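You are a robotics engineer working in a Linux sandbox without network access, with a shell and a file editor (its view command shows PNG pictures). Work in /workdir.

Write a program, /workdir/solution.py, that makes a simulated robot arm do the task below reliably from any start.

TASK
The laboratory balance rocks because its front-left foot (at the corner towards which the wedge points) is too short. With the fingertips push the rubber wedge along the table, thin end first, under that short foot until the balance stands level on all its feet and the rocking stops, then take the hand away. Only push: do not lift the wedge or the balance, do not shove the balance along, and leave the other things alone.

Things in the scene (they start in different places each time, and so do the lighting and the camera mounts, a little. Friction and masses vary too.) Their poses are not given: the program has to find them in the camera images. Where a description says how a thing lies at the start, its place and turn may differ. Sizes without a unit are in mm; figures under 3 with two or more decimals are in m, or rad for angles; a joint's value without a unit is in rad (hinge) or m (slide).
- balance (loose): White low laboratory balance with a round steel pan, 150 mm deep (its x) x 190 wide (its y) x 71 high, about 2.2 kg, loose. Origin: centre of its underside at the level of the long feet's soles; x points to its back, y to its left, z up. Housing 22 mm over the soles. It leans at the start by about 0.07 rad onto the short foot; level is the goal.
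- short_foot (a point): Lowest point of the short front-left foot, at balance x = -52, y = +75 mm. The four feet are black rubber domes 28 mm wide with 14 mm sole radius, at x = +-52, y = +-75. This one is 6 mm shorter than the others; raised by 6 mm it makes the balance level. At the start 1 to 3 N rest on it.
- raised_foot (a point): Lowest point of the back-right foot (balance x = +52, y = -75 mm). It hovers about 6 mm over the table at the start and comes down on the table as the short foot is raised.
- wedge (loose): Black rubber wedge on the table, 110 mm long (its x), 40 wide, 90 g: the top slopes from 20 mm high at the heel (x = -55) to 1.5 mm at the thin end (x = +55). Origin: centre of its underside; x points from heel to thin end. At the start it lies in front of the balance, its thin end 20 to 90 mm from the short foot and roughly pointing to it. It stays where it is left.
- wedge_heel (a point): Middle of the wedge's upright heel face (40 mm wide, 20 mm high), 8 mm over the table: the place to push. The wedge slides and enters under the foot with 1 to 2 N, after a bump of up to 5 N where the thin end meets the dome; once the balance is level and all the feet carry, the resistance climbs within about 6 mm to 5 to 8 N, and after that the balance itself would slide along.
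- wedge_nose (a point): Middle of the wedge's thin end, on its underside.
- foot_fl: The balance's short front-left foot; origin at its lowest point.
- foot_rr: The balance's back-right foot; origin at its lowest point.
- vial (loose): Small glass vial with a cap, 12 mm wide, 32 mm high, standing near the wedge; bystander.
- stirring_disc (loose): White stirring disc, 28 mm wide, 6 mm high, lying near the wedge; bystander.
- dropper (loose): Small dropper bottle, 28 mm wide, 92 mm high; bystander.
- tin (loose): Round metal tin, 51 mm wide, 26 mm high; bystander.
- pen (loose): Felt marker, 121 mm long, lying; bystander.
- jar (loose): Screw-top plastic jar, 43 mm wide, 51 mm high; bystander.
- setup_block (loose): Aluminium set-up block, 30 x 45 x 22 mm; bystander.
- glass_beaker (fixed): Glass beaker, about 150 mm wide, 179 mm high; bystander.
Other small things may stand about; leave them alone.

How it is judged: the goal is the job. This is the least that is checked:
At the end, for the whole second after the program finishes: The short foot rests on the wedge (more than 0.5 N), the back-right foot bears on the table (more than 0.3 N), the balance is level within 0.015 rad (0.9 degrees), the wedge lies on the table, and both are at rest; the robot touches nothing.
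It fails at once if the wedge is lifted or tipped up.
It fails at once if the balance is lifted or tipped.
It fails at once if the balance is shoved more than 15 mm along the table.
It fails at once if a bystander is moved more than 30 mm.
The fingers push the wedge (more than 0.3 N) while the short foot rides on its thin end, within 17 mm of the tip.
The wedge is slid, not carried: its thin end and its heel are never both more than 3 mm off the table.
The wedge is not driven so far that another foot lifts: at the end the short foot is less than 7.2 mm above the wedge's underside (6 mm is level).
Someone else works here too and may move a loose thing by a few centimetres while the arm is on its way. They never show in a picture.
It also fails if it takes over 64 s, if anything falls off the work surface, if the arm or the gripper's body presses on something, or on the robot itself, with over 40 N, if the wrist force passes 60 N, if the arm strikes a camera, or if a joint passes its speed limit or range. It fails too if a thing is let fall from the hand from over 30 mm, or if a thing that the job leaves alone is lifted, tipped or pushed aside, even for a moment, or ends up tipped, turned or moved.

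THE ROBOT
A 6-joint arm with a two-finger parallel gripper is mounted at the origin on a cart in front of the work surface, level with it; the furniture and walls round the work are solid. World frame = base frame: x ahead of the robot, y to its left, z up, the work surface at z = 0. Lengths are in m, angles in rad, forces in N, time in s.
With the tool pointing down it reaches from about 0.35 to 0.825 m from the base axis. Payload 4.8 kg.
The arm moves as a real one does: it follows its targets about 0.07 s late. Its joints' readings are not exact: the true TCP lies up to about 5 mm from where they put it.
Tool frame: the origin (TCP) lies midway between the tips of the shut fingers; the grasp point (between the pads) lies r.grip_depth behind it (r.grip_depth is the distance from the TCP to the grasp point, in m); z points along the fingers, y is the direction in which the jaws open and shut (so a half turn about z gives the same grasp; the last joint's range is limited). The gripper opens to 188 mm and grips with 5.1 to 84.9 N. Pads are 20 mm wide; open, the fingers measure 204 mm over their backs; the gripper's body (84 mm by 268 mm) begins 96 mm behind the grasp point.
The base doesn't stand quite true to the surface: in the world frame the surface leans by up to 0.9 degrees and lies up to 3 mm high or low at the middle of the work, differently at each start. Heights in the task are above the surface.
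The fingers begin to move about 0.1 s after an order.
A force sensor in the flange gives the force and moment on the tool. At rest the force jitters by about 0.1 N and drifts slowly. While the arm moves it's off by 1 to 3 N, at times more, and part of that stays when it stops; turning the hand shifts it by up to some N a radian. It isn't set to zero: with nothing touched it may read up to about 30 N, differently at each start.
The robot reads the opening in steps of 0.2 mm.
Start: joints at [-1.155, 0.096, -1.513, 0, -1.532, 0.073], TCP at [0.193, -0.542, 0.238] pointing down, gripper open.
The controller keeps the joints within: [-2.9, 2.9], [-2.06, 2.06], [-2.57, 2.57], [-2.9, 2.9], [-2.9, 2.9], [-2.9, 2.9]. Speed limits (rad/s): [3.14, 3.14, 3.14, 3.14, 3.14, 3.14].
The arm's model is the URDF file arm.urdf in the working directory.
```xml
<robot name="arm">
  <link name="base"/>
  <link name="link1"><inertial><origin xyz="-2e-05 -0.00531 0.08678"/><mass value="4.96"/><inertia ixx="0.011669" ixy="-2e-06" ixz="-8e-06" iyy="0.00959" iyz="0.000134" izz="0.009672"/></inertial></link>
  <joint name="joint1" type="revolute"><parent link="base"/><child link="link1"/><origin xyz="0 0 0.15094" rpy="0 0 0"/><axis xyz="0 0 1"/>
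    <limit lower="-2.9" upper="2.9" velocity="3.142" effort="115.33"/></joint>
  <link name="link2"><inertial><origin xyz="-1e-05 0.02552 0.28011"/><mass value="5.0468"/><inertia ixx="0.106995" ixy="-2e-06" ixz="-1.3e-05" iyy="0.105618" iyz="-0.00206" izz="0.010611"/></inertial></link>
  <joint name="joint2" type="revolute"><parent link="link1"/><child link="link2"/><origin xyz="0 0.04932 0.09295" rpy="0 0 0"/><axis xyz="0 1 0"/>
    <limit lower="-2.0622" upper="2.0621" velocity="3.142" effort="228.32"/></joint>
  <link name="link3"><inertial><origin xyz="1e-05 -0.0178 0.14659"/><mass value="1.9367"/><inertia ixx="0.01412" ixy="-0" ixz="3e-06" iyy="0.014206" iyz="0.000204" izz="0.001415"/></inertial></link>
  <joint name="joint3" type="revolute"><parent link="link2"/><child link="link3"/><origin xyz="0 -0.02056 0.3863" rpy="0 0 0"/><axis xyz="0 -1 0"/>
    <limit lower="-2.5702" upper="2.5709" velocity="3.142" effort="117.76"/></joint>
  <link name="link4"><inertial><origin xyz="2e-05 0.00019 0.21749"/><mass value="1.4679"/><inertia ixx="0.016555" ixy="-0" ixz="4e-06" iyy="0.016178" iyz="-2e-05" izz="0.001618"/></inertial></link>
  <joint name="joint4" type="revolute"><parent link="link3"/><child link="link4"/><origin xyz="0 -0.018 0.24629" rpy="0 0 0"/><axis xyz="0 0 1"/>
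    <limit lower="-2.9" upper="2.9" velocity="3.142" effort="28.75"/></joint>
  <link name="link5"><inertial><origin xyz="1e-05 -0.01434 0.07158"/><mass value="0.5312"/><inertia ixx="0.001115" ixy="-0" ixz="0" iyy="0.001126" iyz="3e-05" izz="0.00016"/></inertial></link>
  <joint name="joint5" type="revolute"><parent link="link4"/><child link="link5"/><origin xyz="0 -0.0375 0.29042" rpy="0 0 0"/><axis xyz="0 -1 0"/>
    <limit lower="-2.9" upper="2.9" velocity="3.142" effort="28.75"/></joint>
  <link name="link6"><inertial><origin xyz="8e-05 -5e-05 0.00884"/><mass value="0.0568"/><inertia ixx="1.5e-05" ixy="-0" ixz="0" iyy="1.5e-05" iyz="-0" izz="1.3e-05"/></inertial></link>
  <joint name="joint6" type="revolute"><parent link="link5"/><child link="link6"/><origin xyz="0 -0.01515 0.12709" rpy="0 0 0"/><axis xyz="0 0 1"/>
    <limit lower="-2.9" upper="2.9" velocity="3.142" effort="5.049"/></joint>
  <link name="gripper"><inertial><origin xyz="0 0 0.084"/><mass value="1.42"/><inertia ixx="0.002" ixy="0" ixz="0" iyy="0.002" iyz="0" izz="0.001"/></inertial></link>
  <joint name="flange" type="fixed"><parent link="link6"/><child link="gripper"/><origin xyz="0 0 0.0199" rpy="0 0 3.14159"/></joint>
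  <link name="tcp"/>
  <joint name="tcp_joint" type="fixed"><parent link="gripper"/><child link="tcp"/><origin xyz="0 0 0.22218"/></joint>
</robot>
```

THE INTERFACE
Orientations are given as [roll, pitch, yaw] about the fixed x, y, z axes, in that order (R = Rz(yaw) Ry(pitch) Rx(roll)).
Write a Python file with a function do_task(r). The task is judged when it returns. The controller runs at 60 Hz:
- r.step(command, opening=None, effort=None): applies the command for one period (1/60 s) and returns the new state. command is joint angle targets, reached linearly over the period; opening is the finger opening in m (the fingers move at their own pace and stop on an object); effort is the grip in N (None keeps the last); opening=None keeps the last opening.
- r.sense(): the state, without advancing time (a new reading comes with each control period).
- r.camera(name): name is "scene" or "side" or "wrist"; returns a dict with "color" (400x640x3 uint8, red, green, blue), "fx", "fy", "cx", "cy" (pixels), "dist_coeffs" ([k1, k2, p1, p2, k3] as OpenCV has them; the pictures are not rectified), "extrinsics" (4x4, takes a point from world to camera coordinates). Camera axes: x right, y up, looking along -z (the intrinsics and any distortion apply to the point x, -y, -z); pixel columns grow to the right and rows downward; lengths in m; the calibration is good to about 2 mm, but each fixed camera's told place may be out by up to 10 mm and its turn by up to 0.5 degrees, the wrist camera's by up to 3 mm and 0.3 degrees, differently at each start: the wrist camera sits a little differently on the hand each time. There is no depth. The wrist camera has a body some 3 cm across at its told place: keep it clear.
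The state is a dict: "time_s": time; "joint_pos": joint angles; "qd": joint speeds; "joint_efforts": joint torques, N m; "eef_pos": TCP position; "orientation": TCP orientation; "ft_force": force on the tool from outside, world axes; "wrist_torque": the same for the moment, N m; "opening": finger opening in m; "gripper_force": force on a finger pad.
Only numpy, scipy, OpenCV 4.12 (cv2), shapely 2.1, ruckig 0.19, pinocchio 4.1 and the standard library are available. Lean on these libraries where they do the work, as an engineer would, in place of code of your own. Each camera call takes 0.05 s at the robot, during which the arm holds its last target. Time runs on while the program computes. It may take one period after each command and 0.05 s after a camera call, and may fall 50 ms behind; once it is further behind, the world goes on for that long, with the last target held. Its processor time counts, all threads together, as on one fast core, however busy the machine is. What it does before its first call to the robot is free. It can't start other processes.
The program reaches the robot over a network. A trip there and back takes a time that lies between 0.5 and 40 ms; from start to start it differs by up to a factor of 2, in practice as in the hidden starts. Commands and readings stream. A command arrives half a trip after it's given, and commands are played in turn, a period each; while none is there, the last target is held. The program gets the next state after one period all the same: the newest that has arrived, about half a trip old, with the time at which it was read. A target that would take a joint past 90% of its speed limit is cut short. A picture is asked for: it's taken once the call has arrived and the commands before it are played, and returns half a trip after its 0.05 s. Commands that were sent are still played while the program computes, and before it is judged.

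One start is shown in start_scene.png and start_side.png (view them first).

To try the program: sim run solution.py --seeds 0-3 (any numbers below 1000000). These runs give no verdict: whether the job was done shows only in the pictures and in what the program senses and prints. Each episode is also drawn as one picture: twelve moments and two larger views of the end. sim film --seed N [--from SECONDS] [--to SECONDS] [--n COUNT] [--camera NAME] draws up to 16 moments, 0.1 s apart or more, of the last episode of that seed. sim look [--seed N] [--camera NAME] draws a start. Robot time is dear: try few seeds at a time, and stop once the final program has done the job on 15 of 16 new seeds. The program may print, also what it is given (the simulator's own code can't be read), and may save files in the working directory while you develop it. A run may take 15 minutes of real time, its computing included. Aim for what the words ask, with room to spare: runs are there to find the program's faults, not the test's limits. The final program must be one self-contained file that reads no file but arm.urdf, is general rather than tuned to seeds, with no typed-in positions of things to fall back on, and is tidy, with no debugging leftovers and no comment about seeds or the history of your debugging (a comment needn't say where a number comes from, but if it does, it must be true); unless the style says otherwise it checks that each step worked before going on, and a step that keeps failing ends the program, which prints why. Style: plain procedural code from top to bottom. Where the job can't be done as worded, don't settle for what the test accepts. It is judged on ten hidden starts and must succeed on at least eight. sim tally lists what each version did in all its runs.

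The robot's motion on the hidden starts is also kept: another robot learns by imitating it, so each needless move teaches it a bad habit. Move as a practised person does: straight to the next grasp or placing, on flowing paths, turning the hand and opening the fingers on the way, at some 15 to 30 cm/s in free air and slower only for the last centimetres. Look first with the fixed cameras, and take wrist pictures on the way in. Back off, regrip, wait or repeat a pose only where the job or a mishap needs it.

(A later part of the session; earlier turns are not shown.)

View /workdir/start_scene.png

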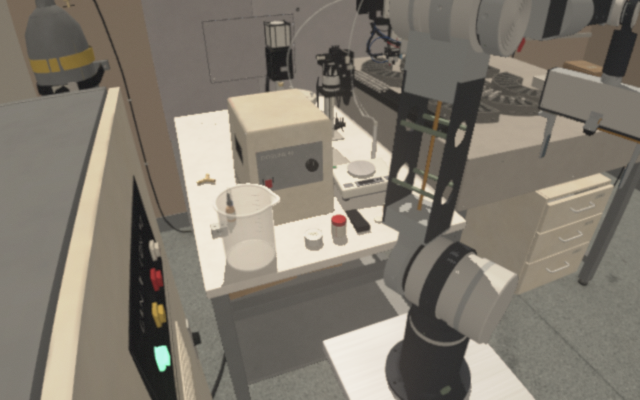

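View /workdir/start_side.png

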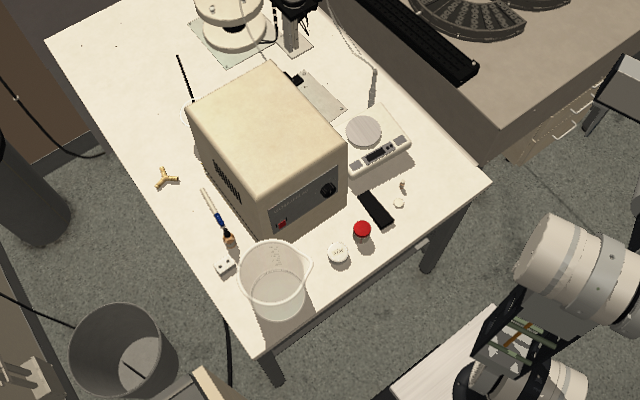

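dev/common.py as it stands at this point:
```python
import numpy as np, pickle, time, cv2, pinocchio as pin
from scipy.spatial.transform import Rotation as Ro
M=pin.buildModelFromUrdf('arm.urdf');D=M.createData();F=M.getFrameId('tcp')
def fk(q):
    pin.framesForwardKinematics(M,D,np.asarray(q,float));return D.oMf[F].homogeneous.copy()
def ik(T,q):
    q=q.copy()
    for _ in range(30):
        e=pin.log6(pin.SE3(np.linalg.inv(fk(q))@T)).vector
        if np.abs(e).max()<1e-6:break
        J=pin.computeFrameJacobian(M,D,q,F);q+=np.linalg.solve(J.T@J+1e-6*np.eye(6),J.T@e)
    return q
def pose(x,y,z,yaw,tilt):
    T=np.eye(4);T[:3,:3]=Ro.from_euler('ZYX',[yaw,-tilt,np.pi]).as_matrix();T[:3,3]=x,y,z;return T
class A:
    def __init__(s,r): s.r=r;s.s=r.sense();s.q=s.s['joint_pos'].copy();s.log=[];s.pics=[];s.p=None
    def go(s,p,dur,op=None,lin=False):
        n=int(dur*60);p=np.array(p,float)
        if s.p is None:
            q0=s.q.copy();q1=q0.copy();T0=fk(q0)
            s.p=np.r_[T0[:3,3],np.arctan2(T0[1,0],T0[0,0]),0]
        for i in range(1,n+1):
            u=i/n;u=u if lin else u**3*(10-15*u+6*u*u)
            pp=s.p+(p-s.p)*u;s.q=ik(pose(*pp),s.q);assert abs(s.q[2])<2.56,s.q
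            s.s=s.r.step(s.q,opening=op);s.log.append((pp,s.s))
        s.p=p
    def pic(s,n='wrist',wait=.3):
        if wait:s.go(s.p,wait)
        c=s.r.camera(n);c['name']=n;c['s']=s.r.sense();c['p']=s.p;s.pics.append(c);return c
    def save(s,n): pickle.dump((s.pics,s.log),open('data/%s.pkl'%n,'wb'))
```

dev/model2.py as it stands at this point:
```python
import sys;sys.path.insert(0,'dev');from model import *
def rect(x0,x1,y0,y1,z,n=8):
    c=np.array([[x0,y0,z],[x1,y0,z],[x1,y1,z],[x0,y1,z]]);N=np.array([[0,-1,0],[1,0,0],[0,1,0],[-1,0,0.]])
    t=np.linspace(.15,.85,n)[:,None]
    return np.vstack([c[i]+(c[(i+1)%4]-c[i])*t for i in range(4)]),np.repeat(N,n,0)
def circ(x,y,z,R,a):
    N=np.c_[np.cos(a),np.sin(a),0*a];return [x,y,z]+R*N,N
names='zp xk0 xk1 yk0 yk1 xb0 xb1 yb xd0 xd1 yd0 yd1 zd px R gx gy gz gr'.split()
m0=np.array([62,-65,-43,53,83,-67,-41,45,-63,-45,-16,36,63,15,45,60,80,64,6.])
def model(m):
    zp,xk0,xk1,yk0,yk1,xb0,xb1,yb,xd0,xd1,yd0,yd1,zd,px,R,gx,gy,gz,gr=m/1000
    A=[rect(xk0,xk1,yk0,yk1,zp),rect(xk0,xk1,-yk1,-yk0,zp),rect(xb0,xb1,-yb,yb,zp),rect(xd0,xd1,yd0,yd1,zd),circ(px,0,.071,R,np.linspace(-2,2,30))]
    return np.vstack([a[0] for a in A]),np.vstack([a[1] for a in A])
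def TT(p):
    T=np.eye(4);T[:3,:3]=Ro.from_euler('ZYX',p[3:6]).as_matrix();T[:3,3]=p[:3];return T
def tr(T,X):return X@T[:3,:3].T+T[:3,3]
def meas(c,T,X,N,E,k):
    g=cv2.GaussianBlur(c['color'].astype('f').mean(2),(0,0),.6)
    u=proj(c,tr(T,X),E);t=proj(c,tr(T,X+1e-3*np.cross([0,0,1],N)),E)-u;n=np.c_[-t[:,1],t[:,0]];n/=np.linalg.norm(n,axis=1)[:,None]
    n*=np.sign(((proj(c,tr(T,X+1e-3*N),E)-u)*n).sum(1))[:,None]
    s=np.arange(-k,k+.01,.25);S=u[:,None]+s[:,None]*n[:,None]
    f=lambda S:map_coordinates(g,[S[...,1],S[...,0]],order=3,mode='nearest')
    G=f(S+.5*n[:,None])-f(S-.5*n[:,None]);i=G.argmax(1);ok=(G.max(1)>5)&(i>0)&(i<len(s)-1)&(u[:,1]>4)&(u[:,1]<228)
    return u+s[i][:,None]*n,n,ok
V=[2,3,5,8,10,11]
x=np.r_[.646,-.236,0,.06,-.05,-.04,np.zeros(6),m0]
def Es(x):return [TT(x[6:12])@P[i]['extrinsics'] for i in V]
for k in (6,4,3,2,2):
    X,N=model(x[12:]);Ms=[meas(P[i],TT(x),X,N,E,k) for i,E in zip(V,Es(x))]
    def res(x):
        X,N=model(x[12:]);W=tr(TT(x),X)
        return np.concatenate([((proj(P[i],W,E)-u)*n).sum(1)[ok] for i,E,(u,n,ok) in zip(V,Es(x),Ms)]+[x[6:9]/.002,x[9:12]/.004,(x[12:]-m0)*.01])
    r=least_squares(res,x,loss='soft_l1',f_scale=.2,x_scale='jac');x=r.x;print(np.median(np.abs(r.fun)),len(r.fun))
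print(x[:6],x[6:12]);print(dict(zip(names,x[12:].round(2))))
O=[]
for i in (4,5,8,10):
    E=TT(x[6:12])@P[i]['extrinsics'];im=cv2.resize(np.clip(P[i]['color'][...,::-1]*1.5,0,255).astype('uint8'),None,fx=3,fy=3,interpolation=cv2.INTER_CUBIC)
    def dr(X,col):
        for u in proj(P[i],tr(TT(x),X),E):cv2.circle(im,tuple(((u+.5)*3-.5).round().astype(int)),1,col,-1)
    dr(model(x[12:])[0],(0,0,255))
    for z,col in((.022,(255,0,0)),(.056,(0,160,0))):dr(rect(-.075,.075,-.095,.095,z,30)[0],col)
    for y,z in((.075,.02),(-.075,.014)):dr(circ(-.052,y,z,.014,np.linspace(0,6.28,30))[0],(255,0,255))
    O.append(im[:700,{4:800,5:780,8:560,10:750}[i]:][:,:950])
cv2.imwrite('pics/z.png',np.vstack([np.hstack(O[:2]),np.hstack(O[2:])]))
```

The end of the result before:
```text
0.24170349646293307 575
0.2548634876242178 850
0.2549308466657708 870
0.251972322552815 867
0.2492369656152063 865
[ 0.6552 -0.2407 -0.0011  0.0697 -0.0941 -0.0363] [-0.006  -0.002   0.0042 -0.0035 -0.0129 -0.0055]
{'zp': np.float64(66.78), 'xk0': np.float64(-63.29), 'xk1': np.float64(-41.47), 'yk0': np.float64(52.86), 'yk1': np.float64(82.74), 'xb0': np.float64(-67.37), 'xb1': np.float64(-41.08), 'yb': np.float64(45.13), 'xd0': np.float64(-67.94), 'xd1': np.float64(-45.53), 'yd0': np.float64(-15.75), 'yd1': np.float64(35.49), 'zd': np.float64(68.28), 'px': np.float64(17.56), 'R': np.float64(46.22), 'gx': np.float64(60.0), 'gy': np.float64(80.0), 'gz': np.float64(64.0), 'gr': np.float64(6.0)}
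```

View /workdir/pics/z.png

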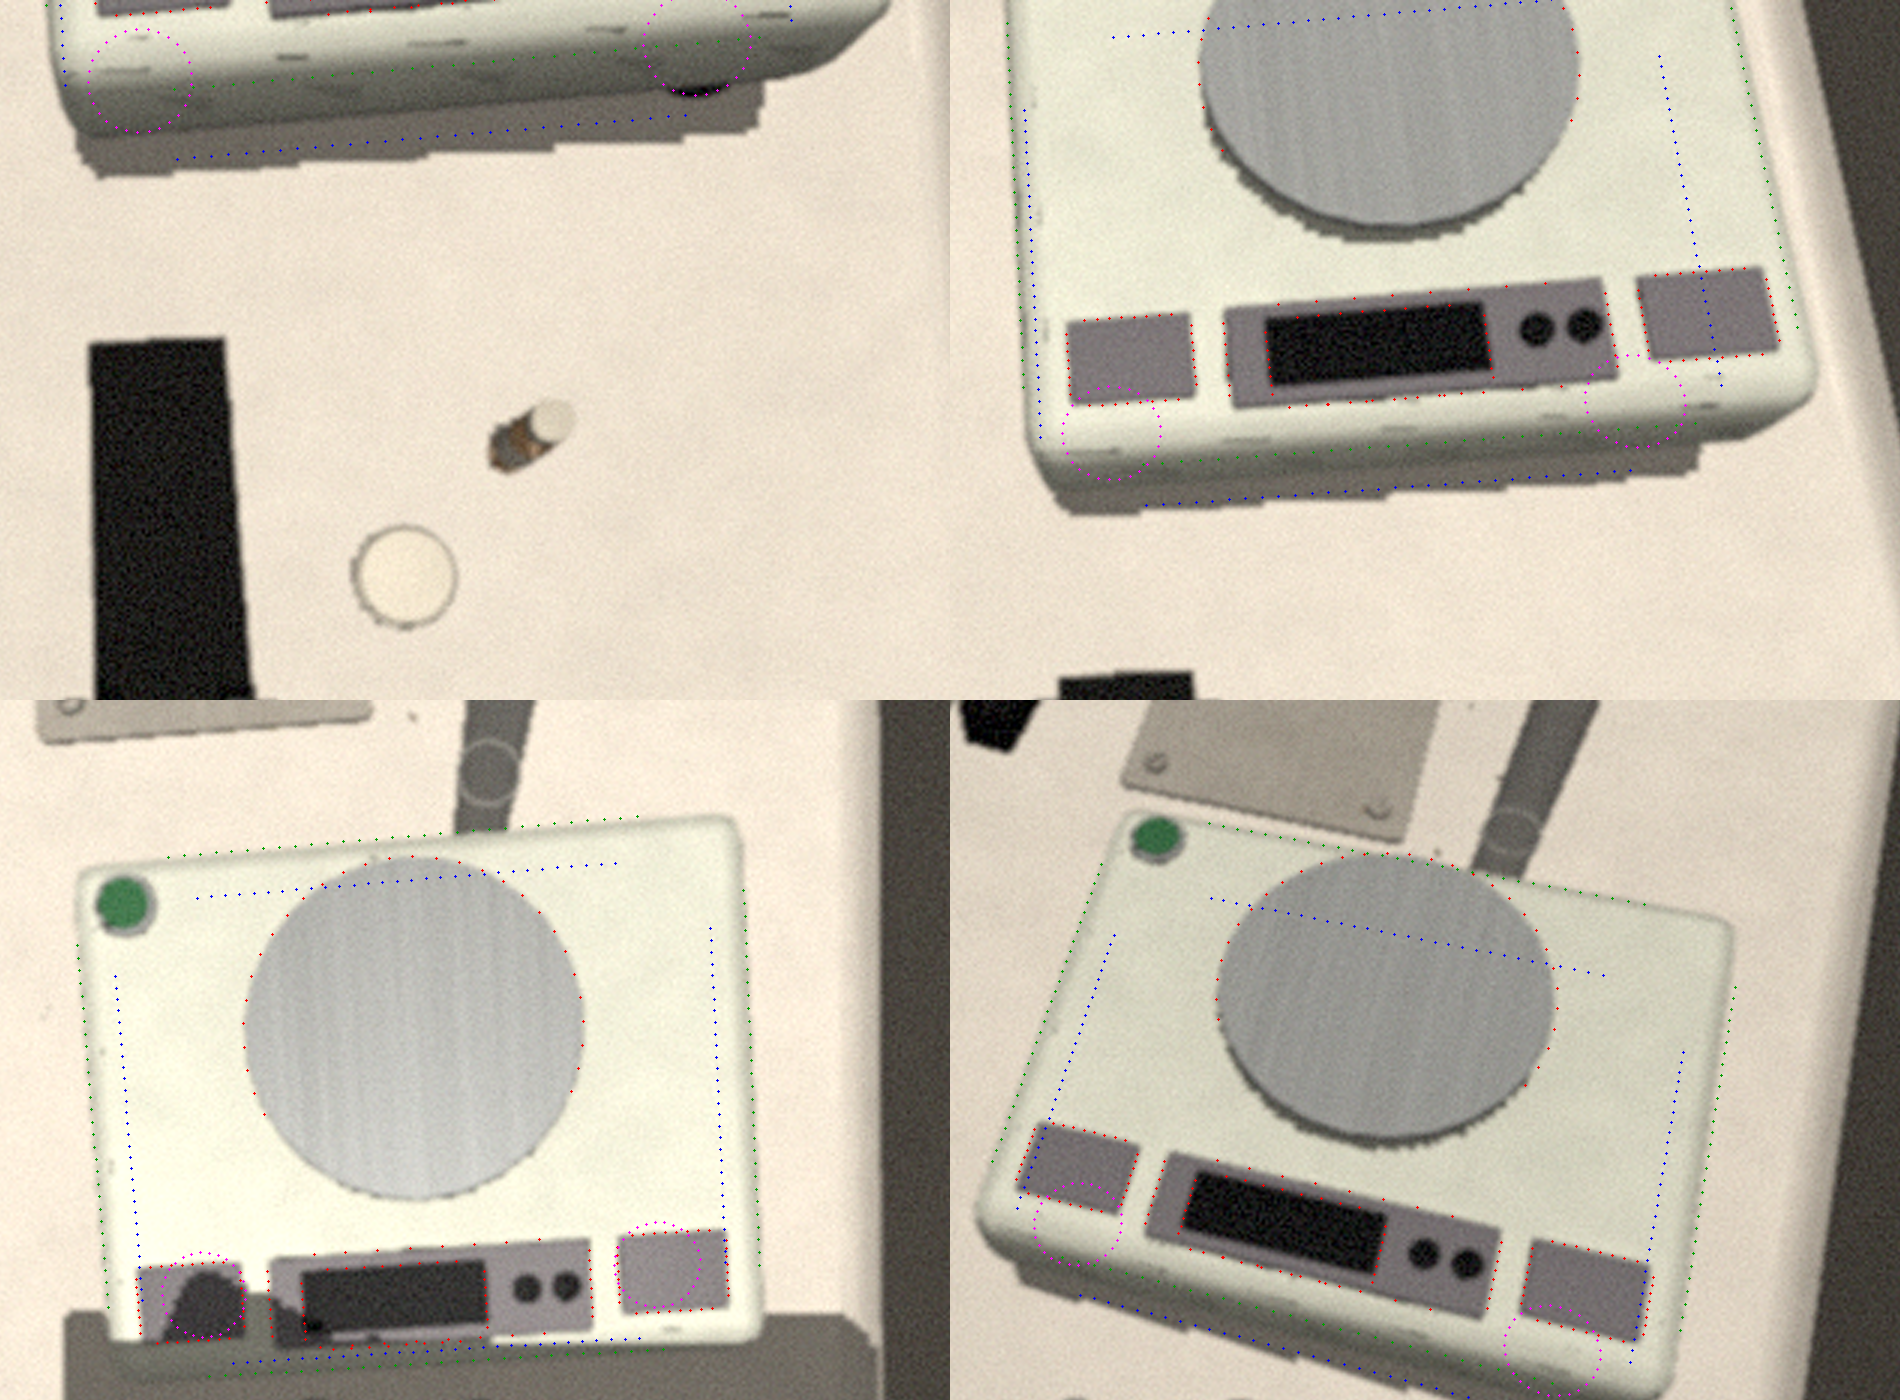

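```bash
cd /workdir; python3 - <<'E'
s=open('dev/model2.py').read()
head=s[:s.index('V=[2,3')].replace("m0=np.array([62,-65,-43,53,83,-67,-41,45,-63,-45,-16,36,63,15,45,60,80,64,6.])","m0=np.array([63,-64,-42,53,83,-66,-40,45,-62,-44,-16,36,64,17,46,60,80,64,6.])")
tail=s[s.index('O=[]'):].replace("TT(x[6:12])@P[i]['extrinsics']","Es(x)[V.index(i)]").replace('TT(x)','TB(x)').replace('x[12:]','x[16:35]')
mid='''V=[2,3,4,5,8,10,11]
AX=np.array([52,75,0.])/np.hypot(52,75)
def TB(x):
    T=TT(np.r_[0,0,x[2],0,x[4],x[5]]);T[:2,3]=.55,-.2
    L=np.eye(4);L[:3,:3]=Ro.from_rotvec(-.0702*AX).as_matrix();L[:3,3]=[0,0,.014]-L[:3,:3]@[0,0,.014]
    return T@TT(np.r_[x[0],x[1],0,x[3],0,0])@L
def TW(x):
    T=TT(np.r_[0,0,x[2],0,x[4],x[5]]);T[:2,3]=.55,-.2
    return T@TT(np.r_[x[12],x[13],0,x[14],0,0])
XW,NW=rect(-.055,.055,-.02,.02,0,15);XW[:,2]=.0015+(.055-XW[:,0])*18.5/110
x=np.r_[.103,-.04,0,.068,0,0,np.zeros(6),-.082,.039,.035,0,m0,np.zeros(6*len(V))]
def Es(x):return [np.diag([1+x[15],1+x[15],1,1])@TT(x[35+6*j:41+6*j])@TT(x[6:12])@P[i]['extrinsics'] for j,i in enumerate(V)]
for k in (6,4,3,2,2,2):
    X,N=model(x[16:35]);Ms=[meas(P[i],TB(x),X,N,E,k) for i,E in zip(V,Es(x))]
    Mw=[meas(P[i],TW(x),XW,NW,E,k) for i,E in zip(V[:3],Es(x))]
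    def res(x):
        X,N=model(x[16:35]);W=tr(TB(x),X);EE=Es(x);pv=x[35:].reshape(-1,6)
        return np.concatenate([((proj(P[i],W,E)-u)*n).sum(1)[ok] for i,E,(u,n,ok) in zip(V,EE,Ms)]+[((proj(P[i],tr(TW(x),XW),E)-u)*n).sum(1)[ok] for i,E,(u,n,ok) in zip(V,EE,Mw)]+[x[6:9]/.004,x[9:12]/.008,x[4:6]/.03,[x[15]/.01],(x[16:35]-m0)*(.5 if k>3 else .01),(pv[:,:3]/.002).ravel(),(pv[:,3:]/.003).ravel()])
    r=least_squares(res,x,loss='soft_l1',f_scale=.2,x_scale='jac');x=r.x;print(np.median(np.abs(r.fun)),len(r.fun))
print(x[:6],x[6:12],x[12:16]);print(dict(zip(names,x[16:35].round(2).tolist())));print(x[35:].reshape(-1,6))
'''
open('dev/model3.py','w').write(head+mid+tail)
E
python3 dev/model3.py
```

View /workdir/pics/z.png

```text
0.14435826242108324 934
0.12743226851047645 990
0.059554582556352195 990
0.06723922176267796 982
0.04048798134605235 981
0.054769071681654624 984
[ 0.099  -0.0395  0.      0.0668 -0.0196 -0.0043] [ 0.     -0.0027  0.0009 -0.0023  0.0015  0.0009] [-0.0784  0.0402  0.0494  0.001 ]
{'zp': 64.04, 'xk0': -60.22, 'xk1': -38.22, 'yk0': 53.13, 'yk1': 83.16, 'xb0': -64.29, 'xb1': -37.81, 'yb': 45.37, 'xd0': -59.67, 'xd1': -38.38, 'yd0': -15.82, 'yd1': 35.77, 'zd': 65.36, 'px': 20.94, 'R': 46.13, 'gx': 60.0, 'gy': 80.0, 'gz': 64.0, 'gr': 6.0}
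[[ 0.0006  0.      0.0002 -0.0005 -0.0001 -0.    ]
 [-0.      0.      0.0003 -0.0002  0.      0.0003]
 [ 0.0022  0.0005  0.0004 -0.     -0.0003  0.0002]
 [-0.0007  0.0002  0.0003  0.0003  0.     -0.0001]
 [-0.     -0.     -0.0005  0.0003 -0.0001 -0.0002]
 [-0.     -0.0007 -0.0014 -0.0003  0.0001 -0.0013]
 [-0.0007 -0.0008 -0.0001  0.0001  0.0009  0.0008]]
```

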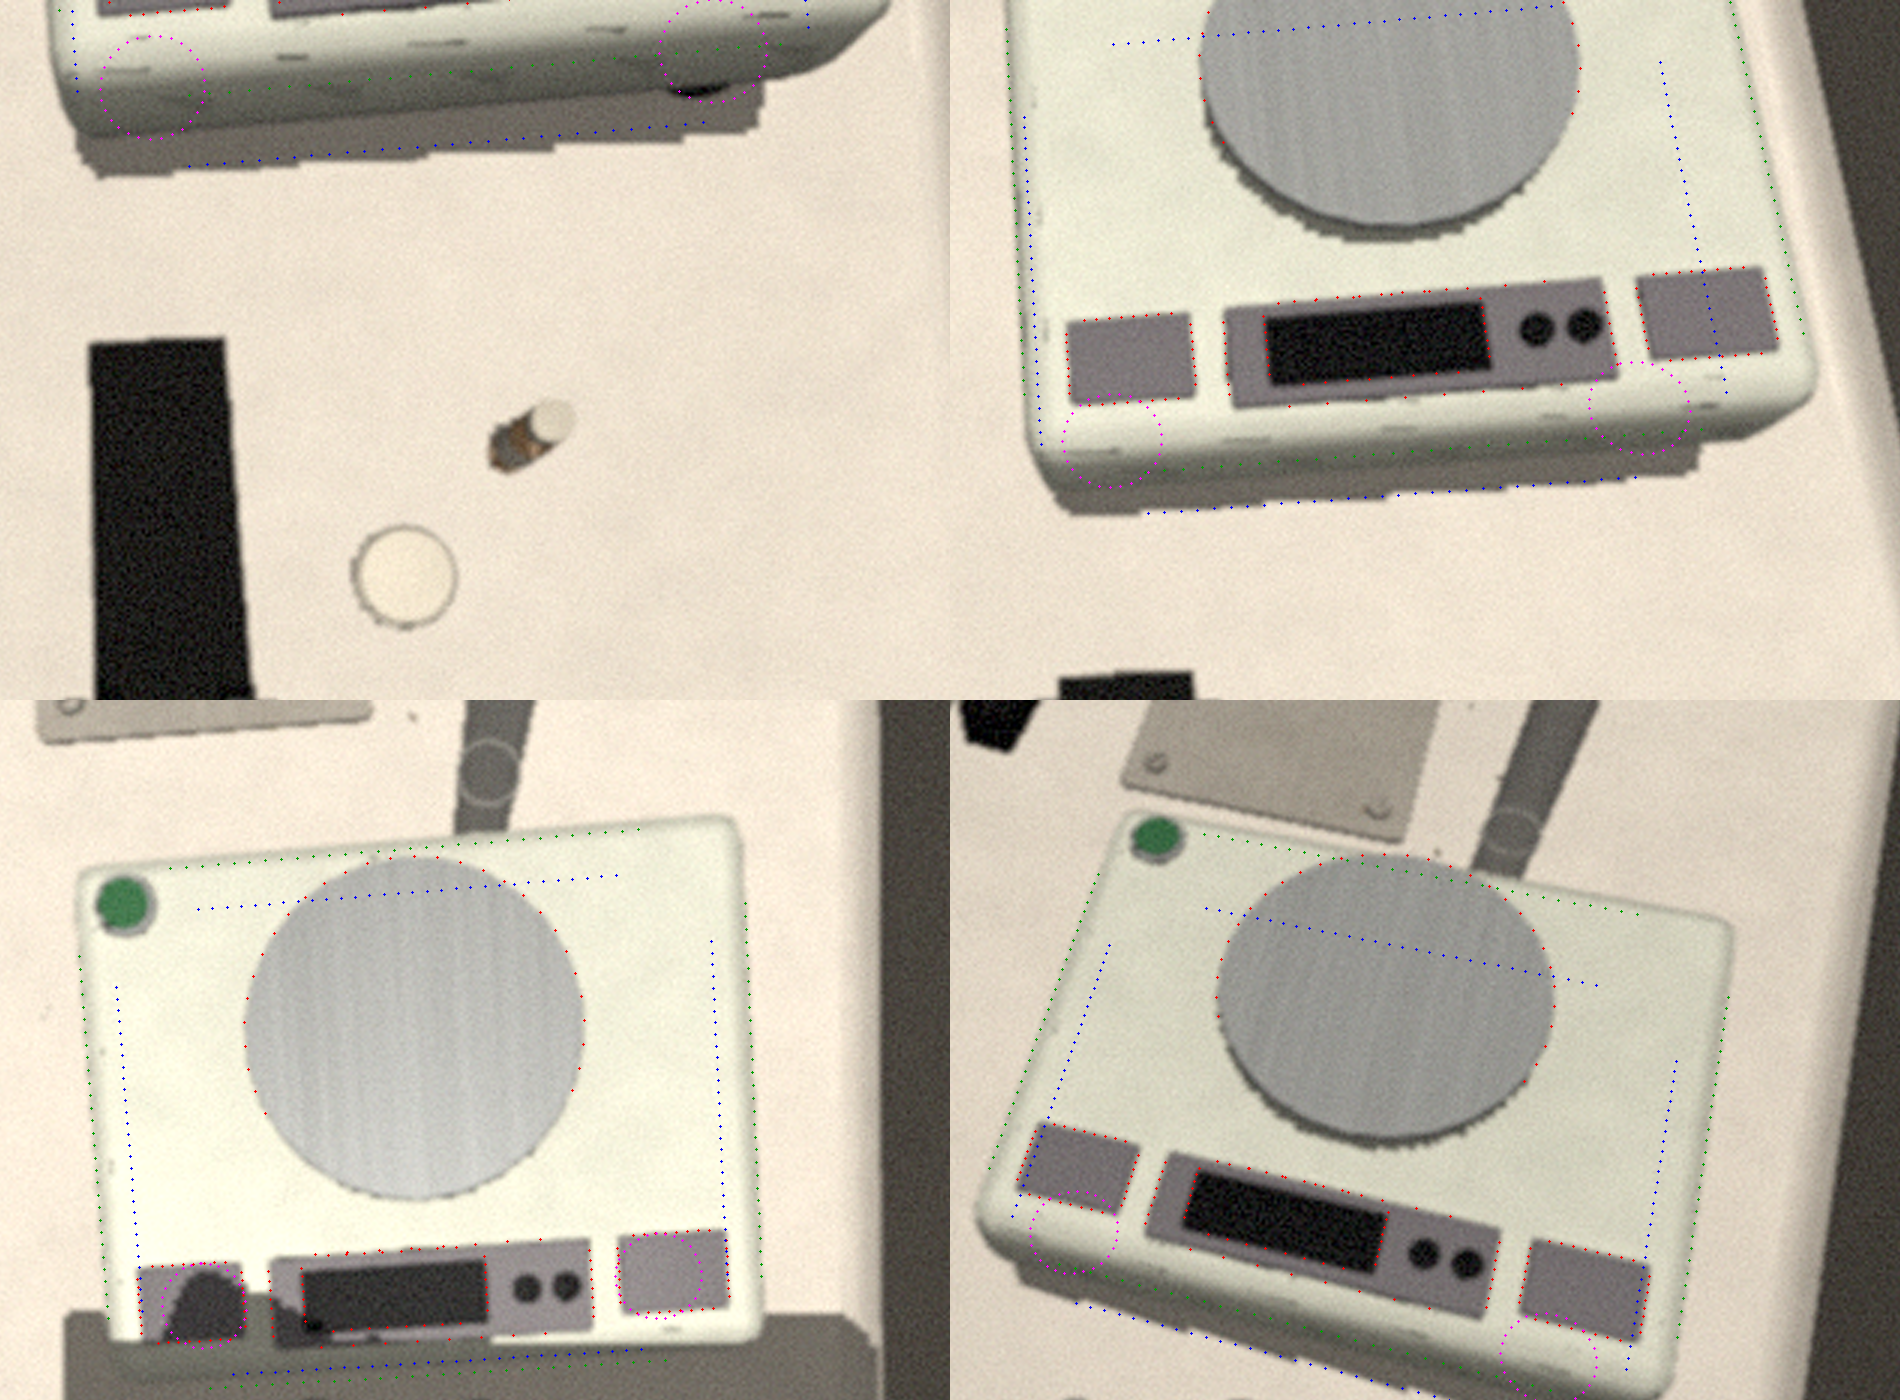

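```bash
cd /workdir; sed -i 's/m0=np.array(.*/m0=np.array([64,-63,-41,53,83,-65,-39,45,-61,-43,-16,36,65,18,46,60,80,64,6.])/; s/for k in (6,4,3,2,2,2)/for k in (4,2.5,2,1.5,1.5,1.5)/; s/(.5 if k>3 else .01)/(3 if k>2 else .02),[10*(x[17]+x[18]+104)]/; s/x=np.r_\[.103,-.04,0,.068,0,0,np.zeros(6),-.082,.039,.035/x=np.r_[.102,-.0395,0,.067,-.015,-.004,0,-.0027,0,0,0,0,-.0784,.040,.049/' dev/model3.py; sed -i 's/for z,col in((.022,(255,0,0)),(.056,(0,160,0))):dr(rect(-.075,.075,-.095,.095,z,30)\[0\],col)/for z,col in((.0243,(255,0,0)),(.0607,(0,160,0))):dr(rect(-.0727,.0727,-.0927,.0927,z,30)[0],col)/' dev/model3.py;  python3 dev/model3.py
```

View /workdir/pics/z.png

```text
0.1310024200842566 994
0.1006636099235157 986
0.0673914332988755 983
0.043939353053644645 978
0.038749102663976534 977
0.036134415687167895 978
[ 0.1016 -0.0393  0.0001  0.0661 -0.0184 -0.0041] [ 0.     -0.0027  0.0009 -0.0016  0.0011  0.0009] [-0.0786  0.0402  0.0506  0.0011]
{'zp': 63.95, 'xk0': -63.01, 'xk1': -40.99, 'yk0': 53.16, 'yk1': 83.2, 'xb0': -67.09, 'xb1': -40.57, 'yb': 45.39, 'xd0': -62.47, 'xd1': -41.17, 'yd0': -15.82, 'yd1': 35.76, 'zd': 65.3, 'px': 18.16, 'R': 46.16, 'gx': 60.0, 'gy': 80.0, 'gz': 64.0, 'gr': 6.0}
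[[ 0.0007  0.0001  0.0001 -0.0004 -0.0001  0.    ]
 [ 0.0001  0.0001  0.0004 -0.0004  0.0001  0.0003]
 [ 0.0004  0.0005  0.0002  0.0001 -0.0002  0.0002]
 [-0.0006  0.0002  0.0003  0.0003 -0.0001 -0.0001]
 [-0.     -0.0001 -0.0004  0.0003 -0.0001 -0.0002]
 [ 0.     -0.0008 -0.0014 -0.0003  0.0001 -0.0011]
 [-0.0007 -0.0006 -0.      0.0001  0.0007  0.0007]]
```

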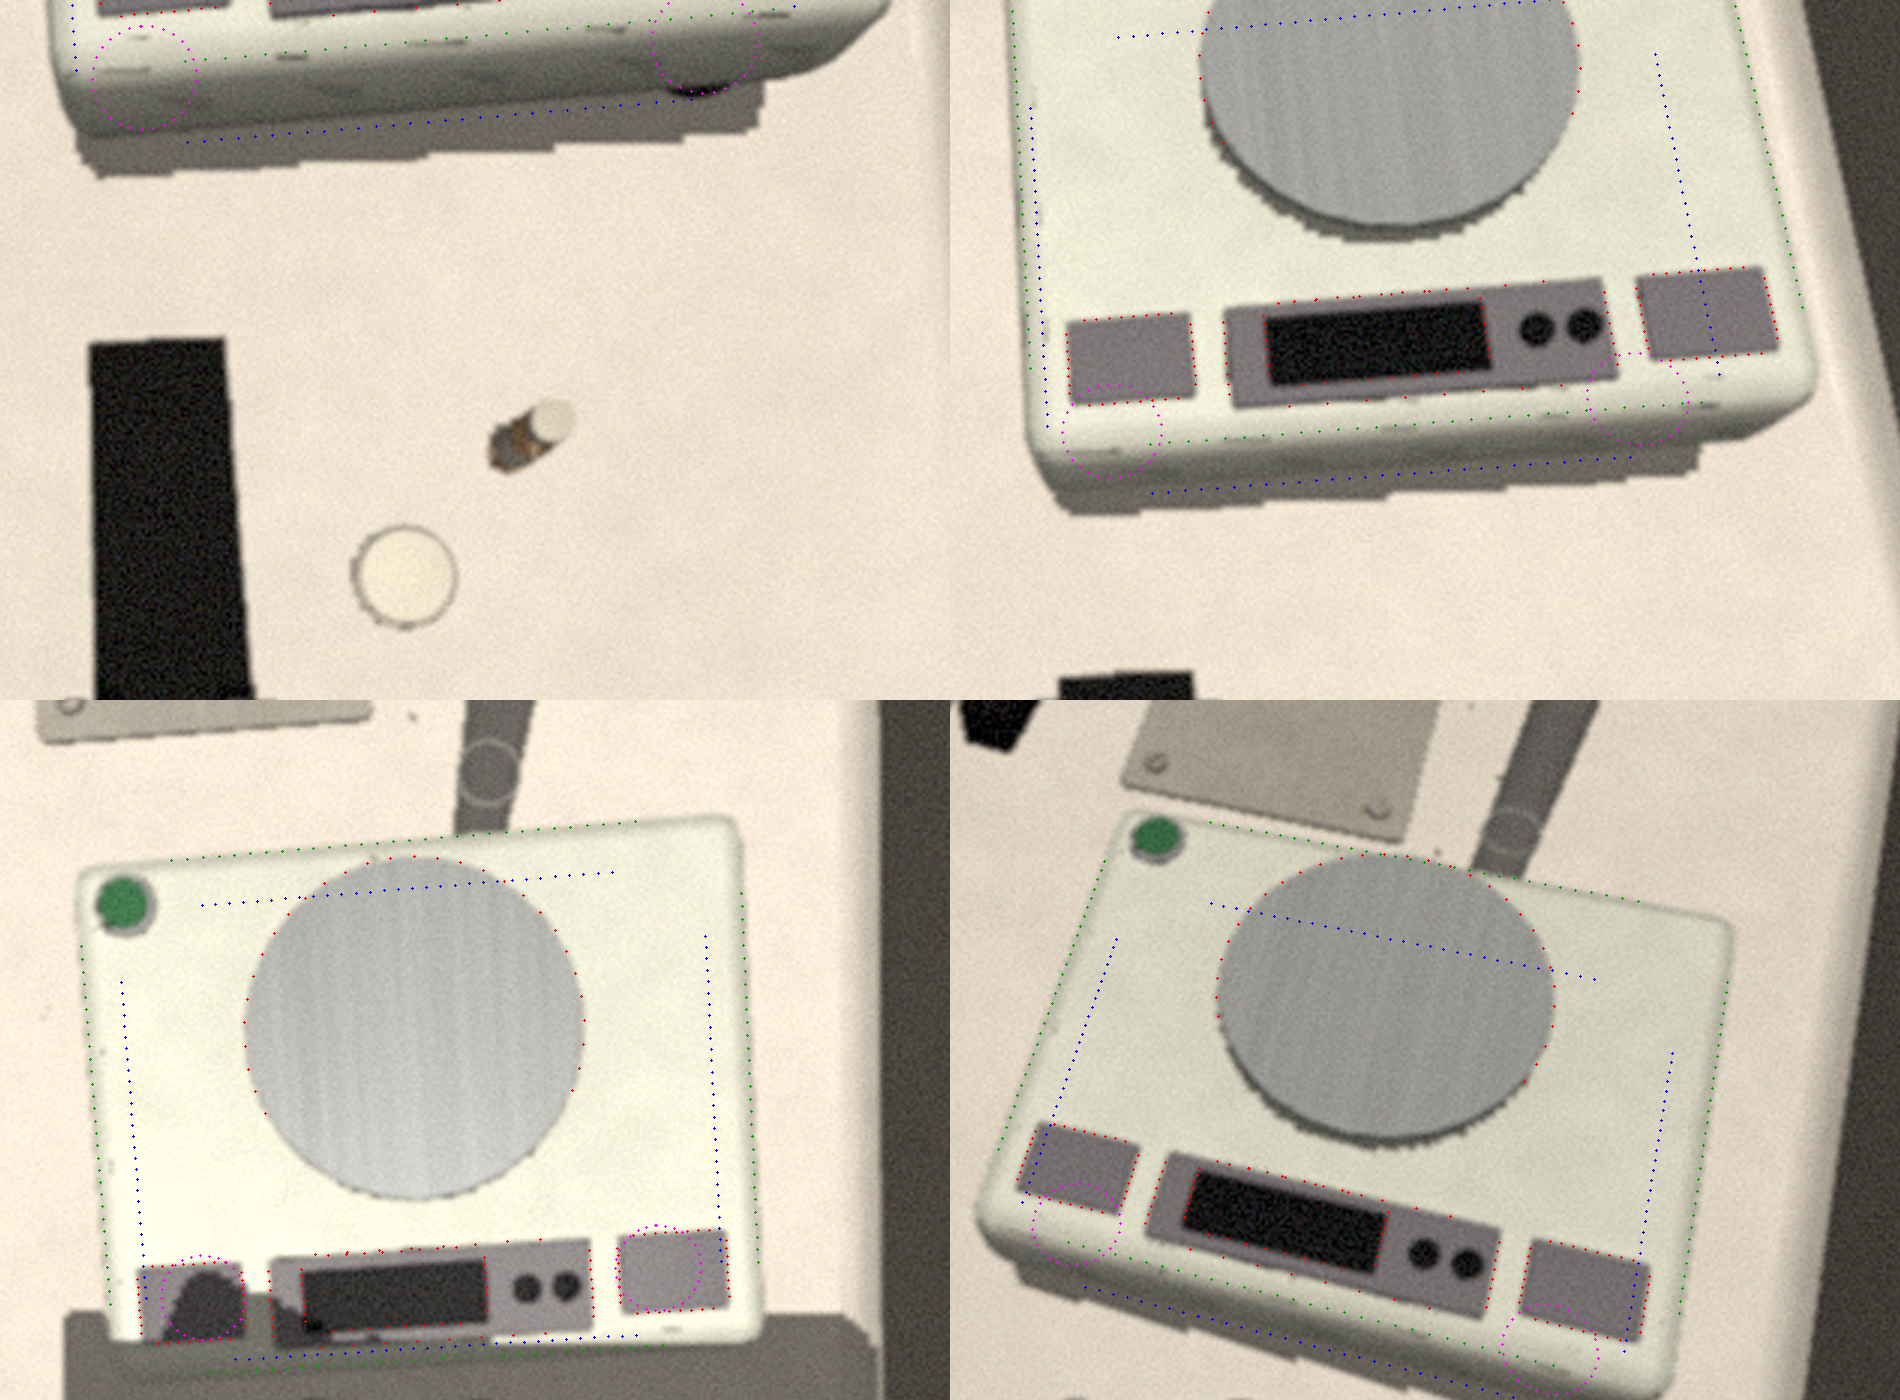

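```bash
cd /workdir; for s in $(seq 36 139); do f=$(sim look --seed $s --camera side | awk '{print $2}'); mv $f looks/side_$s.png; done
cat > dev/reg.py <<'E'
# approximate extrinsics for the still looks, by PnP on table-plane features of the probed start
import sys;sys.path.insert(0,'dev');from common import *
import glob
c=pickle.load(open(sorted(glob.glob('data/p0*'))[0],'rb'))['side']
K=np.array([[c['fx'],0,c['cx']],[0,c['fy'],c['cy']],[0,0,1]])
def bp(u,z):
    x,y=cv2.undistortPoints(np.array([[u]],float),K,c['dist_coeffs'])[0,0]
    M=np.linalg.inv(c['extrinsics']);dd=M[:3,:3]@[x,-y,-1];return M[:3,3]+dd*(z-M[2,3])/dd[2]
ref=cv2.cvtColor(c['color'],cv2.COLOR_RGB2GRAY)
sift=cv2.SIFT_create();m=np.zeros_like(ref);cv2.fillPoly(m,[np.array([[30,20],[330,0],[510,180],[260,380]])],255)
k0,d0=sift.detectAndCompute(ref,m);out={}
for s in range(140):
    im=cv2.imread('looks/side_%d.png'%s);k,dd=sift.detectAndCompute(cv2.cvtColor(im,6),None)
    mm=[a for a,b in cv2.BFMatcher().knnMatch(d0,dd,k=2) if a.distance<.8*b.distance]
    H,_=cv2.estimateAffinePartial2D(np.float32([k0[a.queryIdx].pt for a in mm]),np.float32([k[a.trainIdx].pt for a in mm]),ransacReprojThreshold=3)
    U=np.array([[u,v] for u in (200,300,400,480) for v in (60,150,250)],float)
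    X=np.array([bp(u,0) for u in U]);E0=np.diag([1,-1,-1.])@c['extrinsics'][:3]
    _,rv,tv=cv2.solvePnP(X,cv2.transform(U[None],H)[0],K,c['dist_coeffs'],cv2.Rodrigues(E0[:,:3])[0],E0[:,3].copy().reshape(3,1),True)
    E=np.eye(4);E[:3]=np.diag([1,-1,-1.])@np.c_[cv2.Rodrigues(rv)[0],tv]
    out[s]=dict(c,color=im[...,::-1].copy(),extrinsics=E)
pickle.dump(out,open('data/looks.pkl','wb'))
E
python3 dev/reg.py
cat > dev/find.py <<'E'
import sys;sys.path.insert(0,'dev');from common import *
def project(c,X):
    E=c['extrinsics'];p=X@E[:3,:3].T+E[:3,3];x=p[...,0]/-p[...,2];y=p[...,1]/p[...,2];f=1+c['dist_coeffs'][0]*(x*x+y*y)
    return np.stack([x*f*c['fx']+c['cx'],y*f*c['fy']+c['cy']],-1)
WEDGE=[(-.062,.058,-.027,.027,1),(-.055,.055,-.02,.02,0)]
PANEL=[(-.019,.021,-.089,.089,1),(-.011,.011,.053,.083,.55),(-.011,.011,-.083,-.053,.55),(-.015,.0115,-.045,.045,.55),(-.0105,.007,-.016,.036,0)]
def search(c,pat,z,cen,reach,yaws,cell):
    g=np.log(c['color'].mean(2,dtype='f')+15)
    hx,hy=[max(abs(v) for v in pat[0][k:k+2]) for k in (0,2)]
    tx,ty=np.arange(-hx,hx,cell),np.arange(-hy,hy,cell);T=np.ones((len(tx),len(ty)),'f')
    for x0,x1,y0,y1,v in pat:T[np.outer((tx>x0)&(tx<x1),(ty>y0)&(ty<y1))]=v
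    T=cv2.GaussianBlur(T,(0,0),.6)
    n=int((reach+max(hx,hy))/cell);best=[]
    for a in yaws:
        G=np.stack(np.meshgrid(*[np.arange(-n,n+1)*cell]*2,indexing='ij'),-1)@np.array([[np.cos(a),np.sin(a)],[-np.sin(a),np.cos(a)]])+cen
        uv=project(c,np.dstack([G,np.full(G.shape[:2],z)])).astype('f')
        S=cv2.matchTemplate(cv2.remap(g,uv,None,cv2.INTER_LINEAR,borderMode=cv2.BORDER_REPLICATE),T,cv2.TM_CCOEFF_NORMED)
        _,v,_,(j,i)=cv2.minMaxLoc(S);best.append((v,*G[i+round(hx/cell),j+round(hy/cell)],a))
    return max(best)
if __name__=='__main__':
  out=[]
  for s,c in pickle.load(open('data/looks.pkl','rb')).items():
    t=time.time();w=search(c,WEDGE,.01,np.array([.55,0]),.35,np.radians(np.arange(-60,61,5)),.004)
    w2=search(c,WEDGE,.01,np.array(w[1:3]),.01,w[3]+np.radians(np.arange(-4,4.1,1)),.001)
    d=np.array([np.cos(w[3]),np.sin(w[3])]);n=np.array([-d[1],d[0]])
    b=search(c,PANEL,.061,w[1:3]+d*.11-n*.075,.06,w[3]+np.radians(np.arange(-24,25,2)),.002)
    foot=np.array(b[1:3])+.078*np.array([-np.sin(b[3]),np.cos(b[3])])+.003*d
    foot=np.array(b[1:3])+.073*np.array([-np.sin(b[3]),np.cos(b[3])])+.003*d
    d=np.array([np.cos(w2[3]),np.sin(w2[3])]);n=np.array([-d[1],d[0]]);e=foot-w2[1:3]
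    out.append([s,w[0],*w2[1:3],np.degrees(w2[3]),b[0],*foot,np.degrees(b[3]),(e@d-.055)*1e3,e@n*1e3])
  out=np.array(out);np.save('data/dist.npy',out);np.set_printoptions(precision=3,suppress=True,linewidth=150,threshold=9999)
  print(np.percentile(out,[0,2,10,50,90,98,100],axis=0));print(out[(out[:,1]<.8)|(out[:,5]<.7)])
E
python3 dev/find.py
cat > dev/clr.py <<'E'
import sys;sys.path.insert(0,'dev');from common import *
from shapely import MultiPoint,box,Point
o=np.load('data/dist.npy');inst=box(.548,-.035,.9,.2);knob=box(.53,.01,.56,.052);R=[]
for s,_,x,y,yaw,_,fx,fy,*_ in o:
    a=np.arctan2(fy-y,fx-x);d=np.array([np.cos(a),np.sin(a)]);tip=np.array([fx,fy])-.081*d;row=[s,*tip,np.degrees(a)]
    for cap in (25,30,35,40):
        for t in np.radians(np.arange(cap,0,-1)):
            T=pose(*tip,.014,a,t);T[:3,3]-=.01*T[:3,0];q=ik(T,np.array([-.3,-.1,-2,0,-1,0]))
            if q[2]>-2.53:break
        B=np.array([[i,j,k] for i in(-.042,.042) for j in (-.134,.134) for k in (-.107,-.2)])@T[:3,:3].T+T[:3,3]
        h=MultiPoint(B[:,:2]).convex_hull;row+=[np.degrees(t),h.distance(inst)*1e3,h.distance(knob)*1e3]
    R.append(row)
R=np.array(R);np.set_printoptions(precision=2,suppress=True,linewidth=170);print(R[np.argsort(R[:,5])][:22])
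E
python3 dev/clr.py
```

```text
[[  0.      0.816   0.436  -0.194 -25.      0.644   0.536  -0.18  -27.     16.88  -26.815]
 [  2.78    0.867   0.444  -0.178 -15.22    0.841   0.543  -0.172 -20.     20.953 -25.162]
 [ 13.9     0.88    0.458  -0.157 -12.      0.897   0.558  -0.154 -16.     31.969 -18.636]
 [ 69.5     0.907   0.485  -0.116  -1.5     0.932   0.585  -0.12    0.     47.434  -2.87 ]
 [125.1     0.926   0.513  -0.08   12.1     0.952   0.613  -0.083  14.     65.993  11.06 ]
 [136.22    0.937   0.521  -0.065  18.22    0.96    0.625  -0.065  17.     71.331  17.559]
 [139.      0.956   0.526  -0.052  19.      0.966   0.638  -0.045  19.     75.066  20.35 ]]
[[ 8.     0.912  0.506 -0.052  4.     0.644  0.624 -0.048  3.    62.496 -4.062]
 [84.     0.88   0.518 -0.062  6.     0.698  0.613 -0.045  1.    40.65   6.83 ]]
[[ 15.     0.52  -0.09 -29.67  25.     0.     0.    30.     0.     0.    34.     0.     0.    34.     0.     0.  ]
 [ 10.     0.53  -0.14 -18.92  25.     0.     5.49  30.     2.05   5.49  35.    10.91   5.49  35.    10.91   5.49]
 [ 29.     0.53  -0.11 -22.53  25.     0.     0.    30.     0.     0.    34.     0.3    0.    34.     0.3    0.  ]
 [ 20.     0.5   -0.08 -29.4   25.     0.     0.    30.     3.34   0.    31.     4.98   0.    31.     4.98   0.  ]
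 [ 28.     0.52  -0.1  -32.57  25.     0.     0.    30.     0.     0.    35.     0.     0.    35.     0.     0.  ]
 [ 41.     0.53  -0.13 -15.48  25.     0.     0.    30.     4.71   0.    35.    13.74   0.    36.    15.52   0.  ]
 [ 51.     0.52  -0.1  -23.43  25.     0.     0.    30.     0.     0.    33.     4.71   0.    33.     4.71   0.  ]
 [ 70.     0.54  -0.11 -10.82  25.     0.     0.    30.     3.42   0.    35.    12.63   0.    38.    18.03   0.03]
 [103.     0.55  -0.13 -14.07  25.     0.     0.    30.     0.     0.    35.     3.81   0.    38.     9.14   0.  ]
 [118.     0.52  -0.12 -24.94  25.     0.     0.    30.     0.     0.    33.     2.5    0.    33.     2.5    0.  ]
 [116.     0.53  -0.11 -14.22  25.     0.     0.    30.     7.14   0.    35.    16.23   0.    35.    16.23   0.  ]
 [ 72.     0.56  -0.17  -5.98  25.     1.33  44.21  30.     2.92  44.21  35.    12.04  44.21  40.    21.1   44.21]
 [ 93.     0.54  -0.1  -10.6   25.     2.34   0.    30.    11.75   0.    35.    20.96   2.96  36.    22.78   4.78]
 [106.     0.55  -0.09  -5.    25.     5.43   0.    30.    14.96   0.    35.    24.3    6.3   39.    31.58  13.58]
 [ 46.     0.52  -0.09 -18.07  25.     5.83   0.    30.    14.93   0.    32.    18.52   0.52  32.    18.52   0.52]
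 [ 88.     0.54  -0.09  -8.93  25.     6.9    0.    30.    16.35   0.    35.    25.61   7.61  36.    27.43   9.43]
 [ 65.     0.54  -0.13  -5.29  25.     8.21   9.02  30.    17.73   9.02  35.    27.07  12.24  40.    36.13  19.58]
 [ 38.     0.53  -0.12 -11.87  25.     8.68   0.    30.    18.04   0.04  35.    27.22   9.22  36.    29.02  11.02]
 [133.     0.51  -0.11 -19.19  25.    10.91   0.    30.    19.95   1.95  32.    23.51   5.51  32.    23.51   5.51]
 [101.     0.54  -0.13  -6.3   25.    11.65   5.13  30.    21.16   5.76  35.    30.48  13.04  40.    39.53  21.71]
 [ 33.     0.53  -0.08  -7.29  25.    12.87   0.    30.    22.37   4.37  35.    31.66  13.74  36.    33.49  15.58]
 [ 77.     0.53  -0.09 -10.63  25.    13.92   0.    30.    23.33   5.33  34.    30.72  12.72  34.    30.72  12.72]]
```

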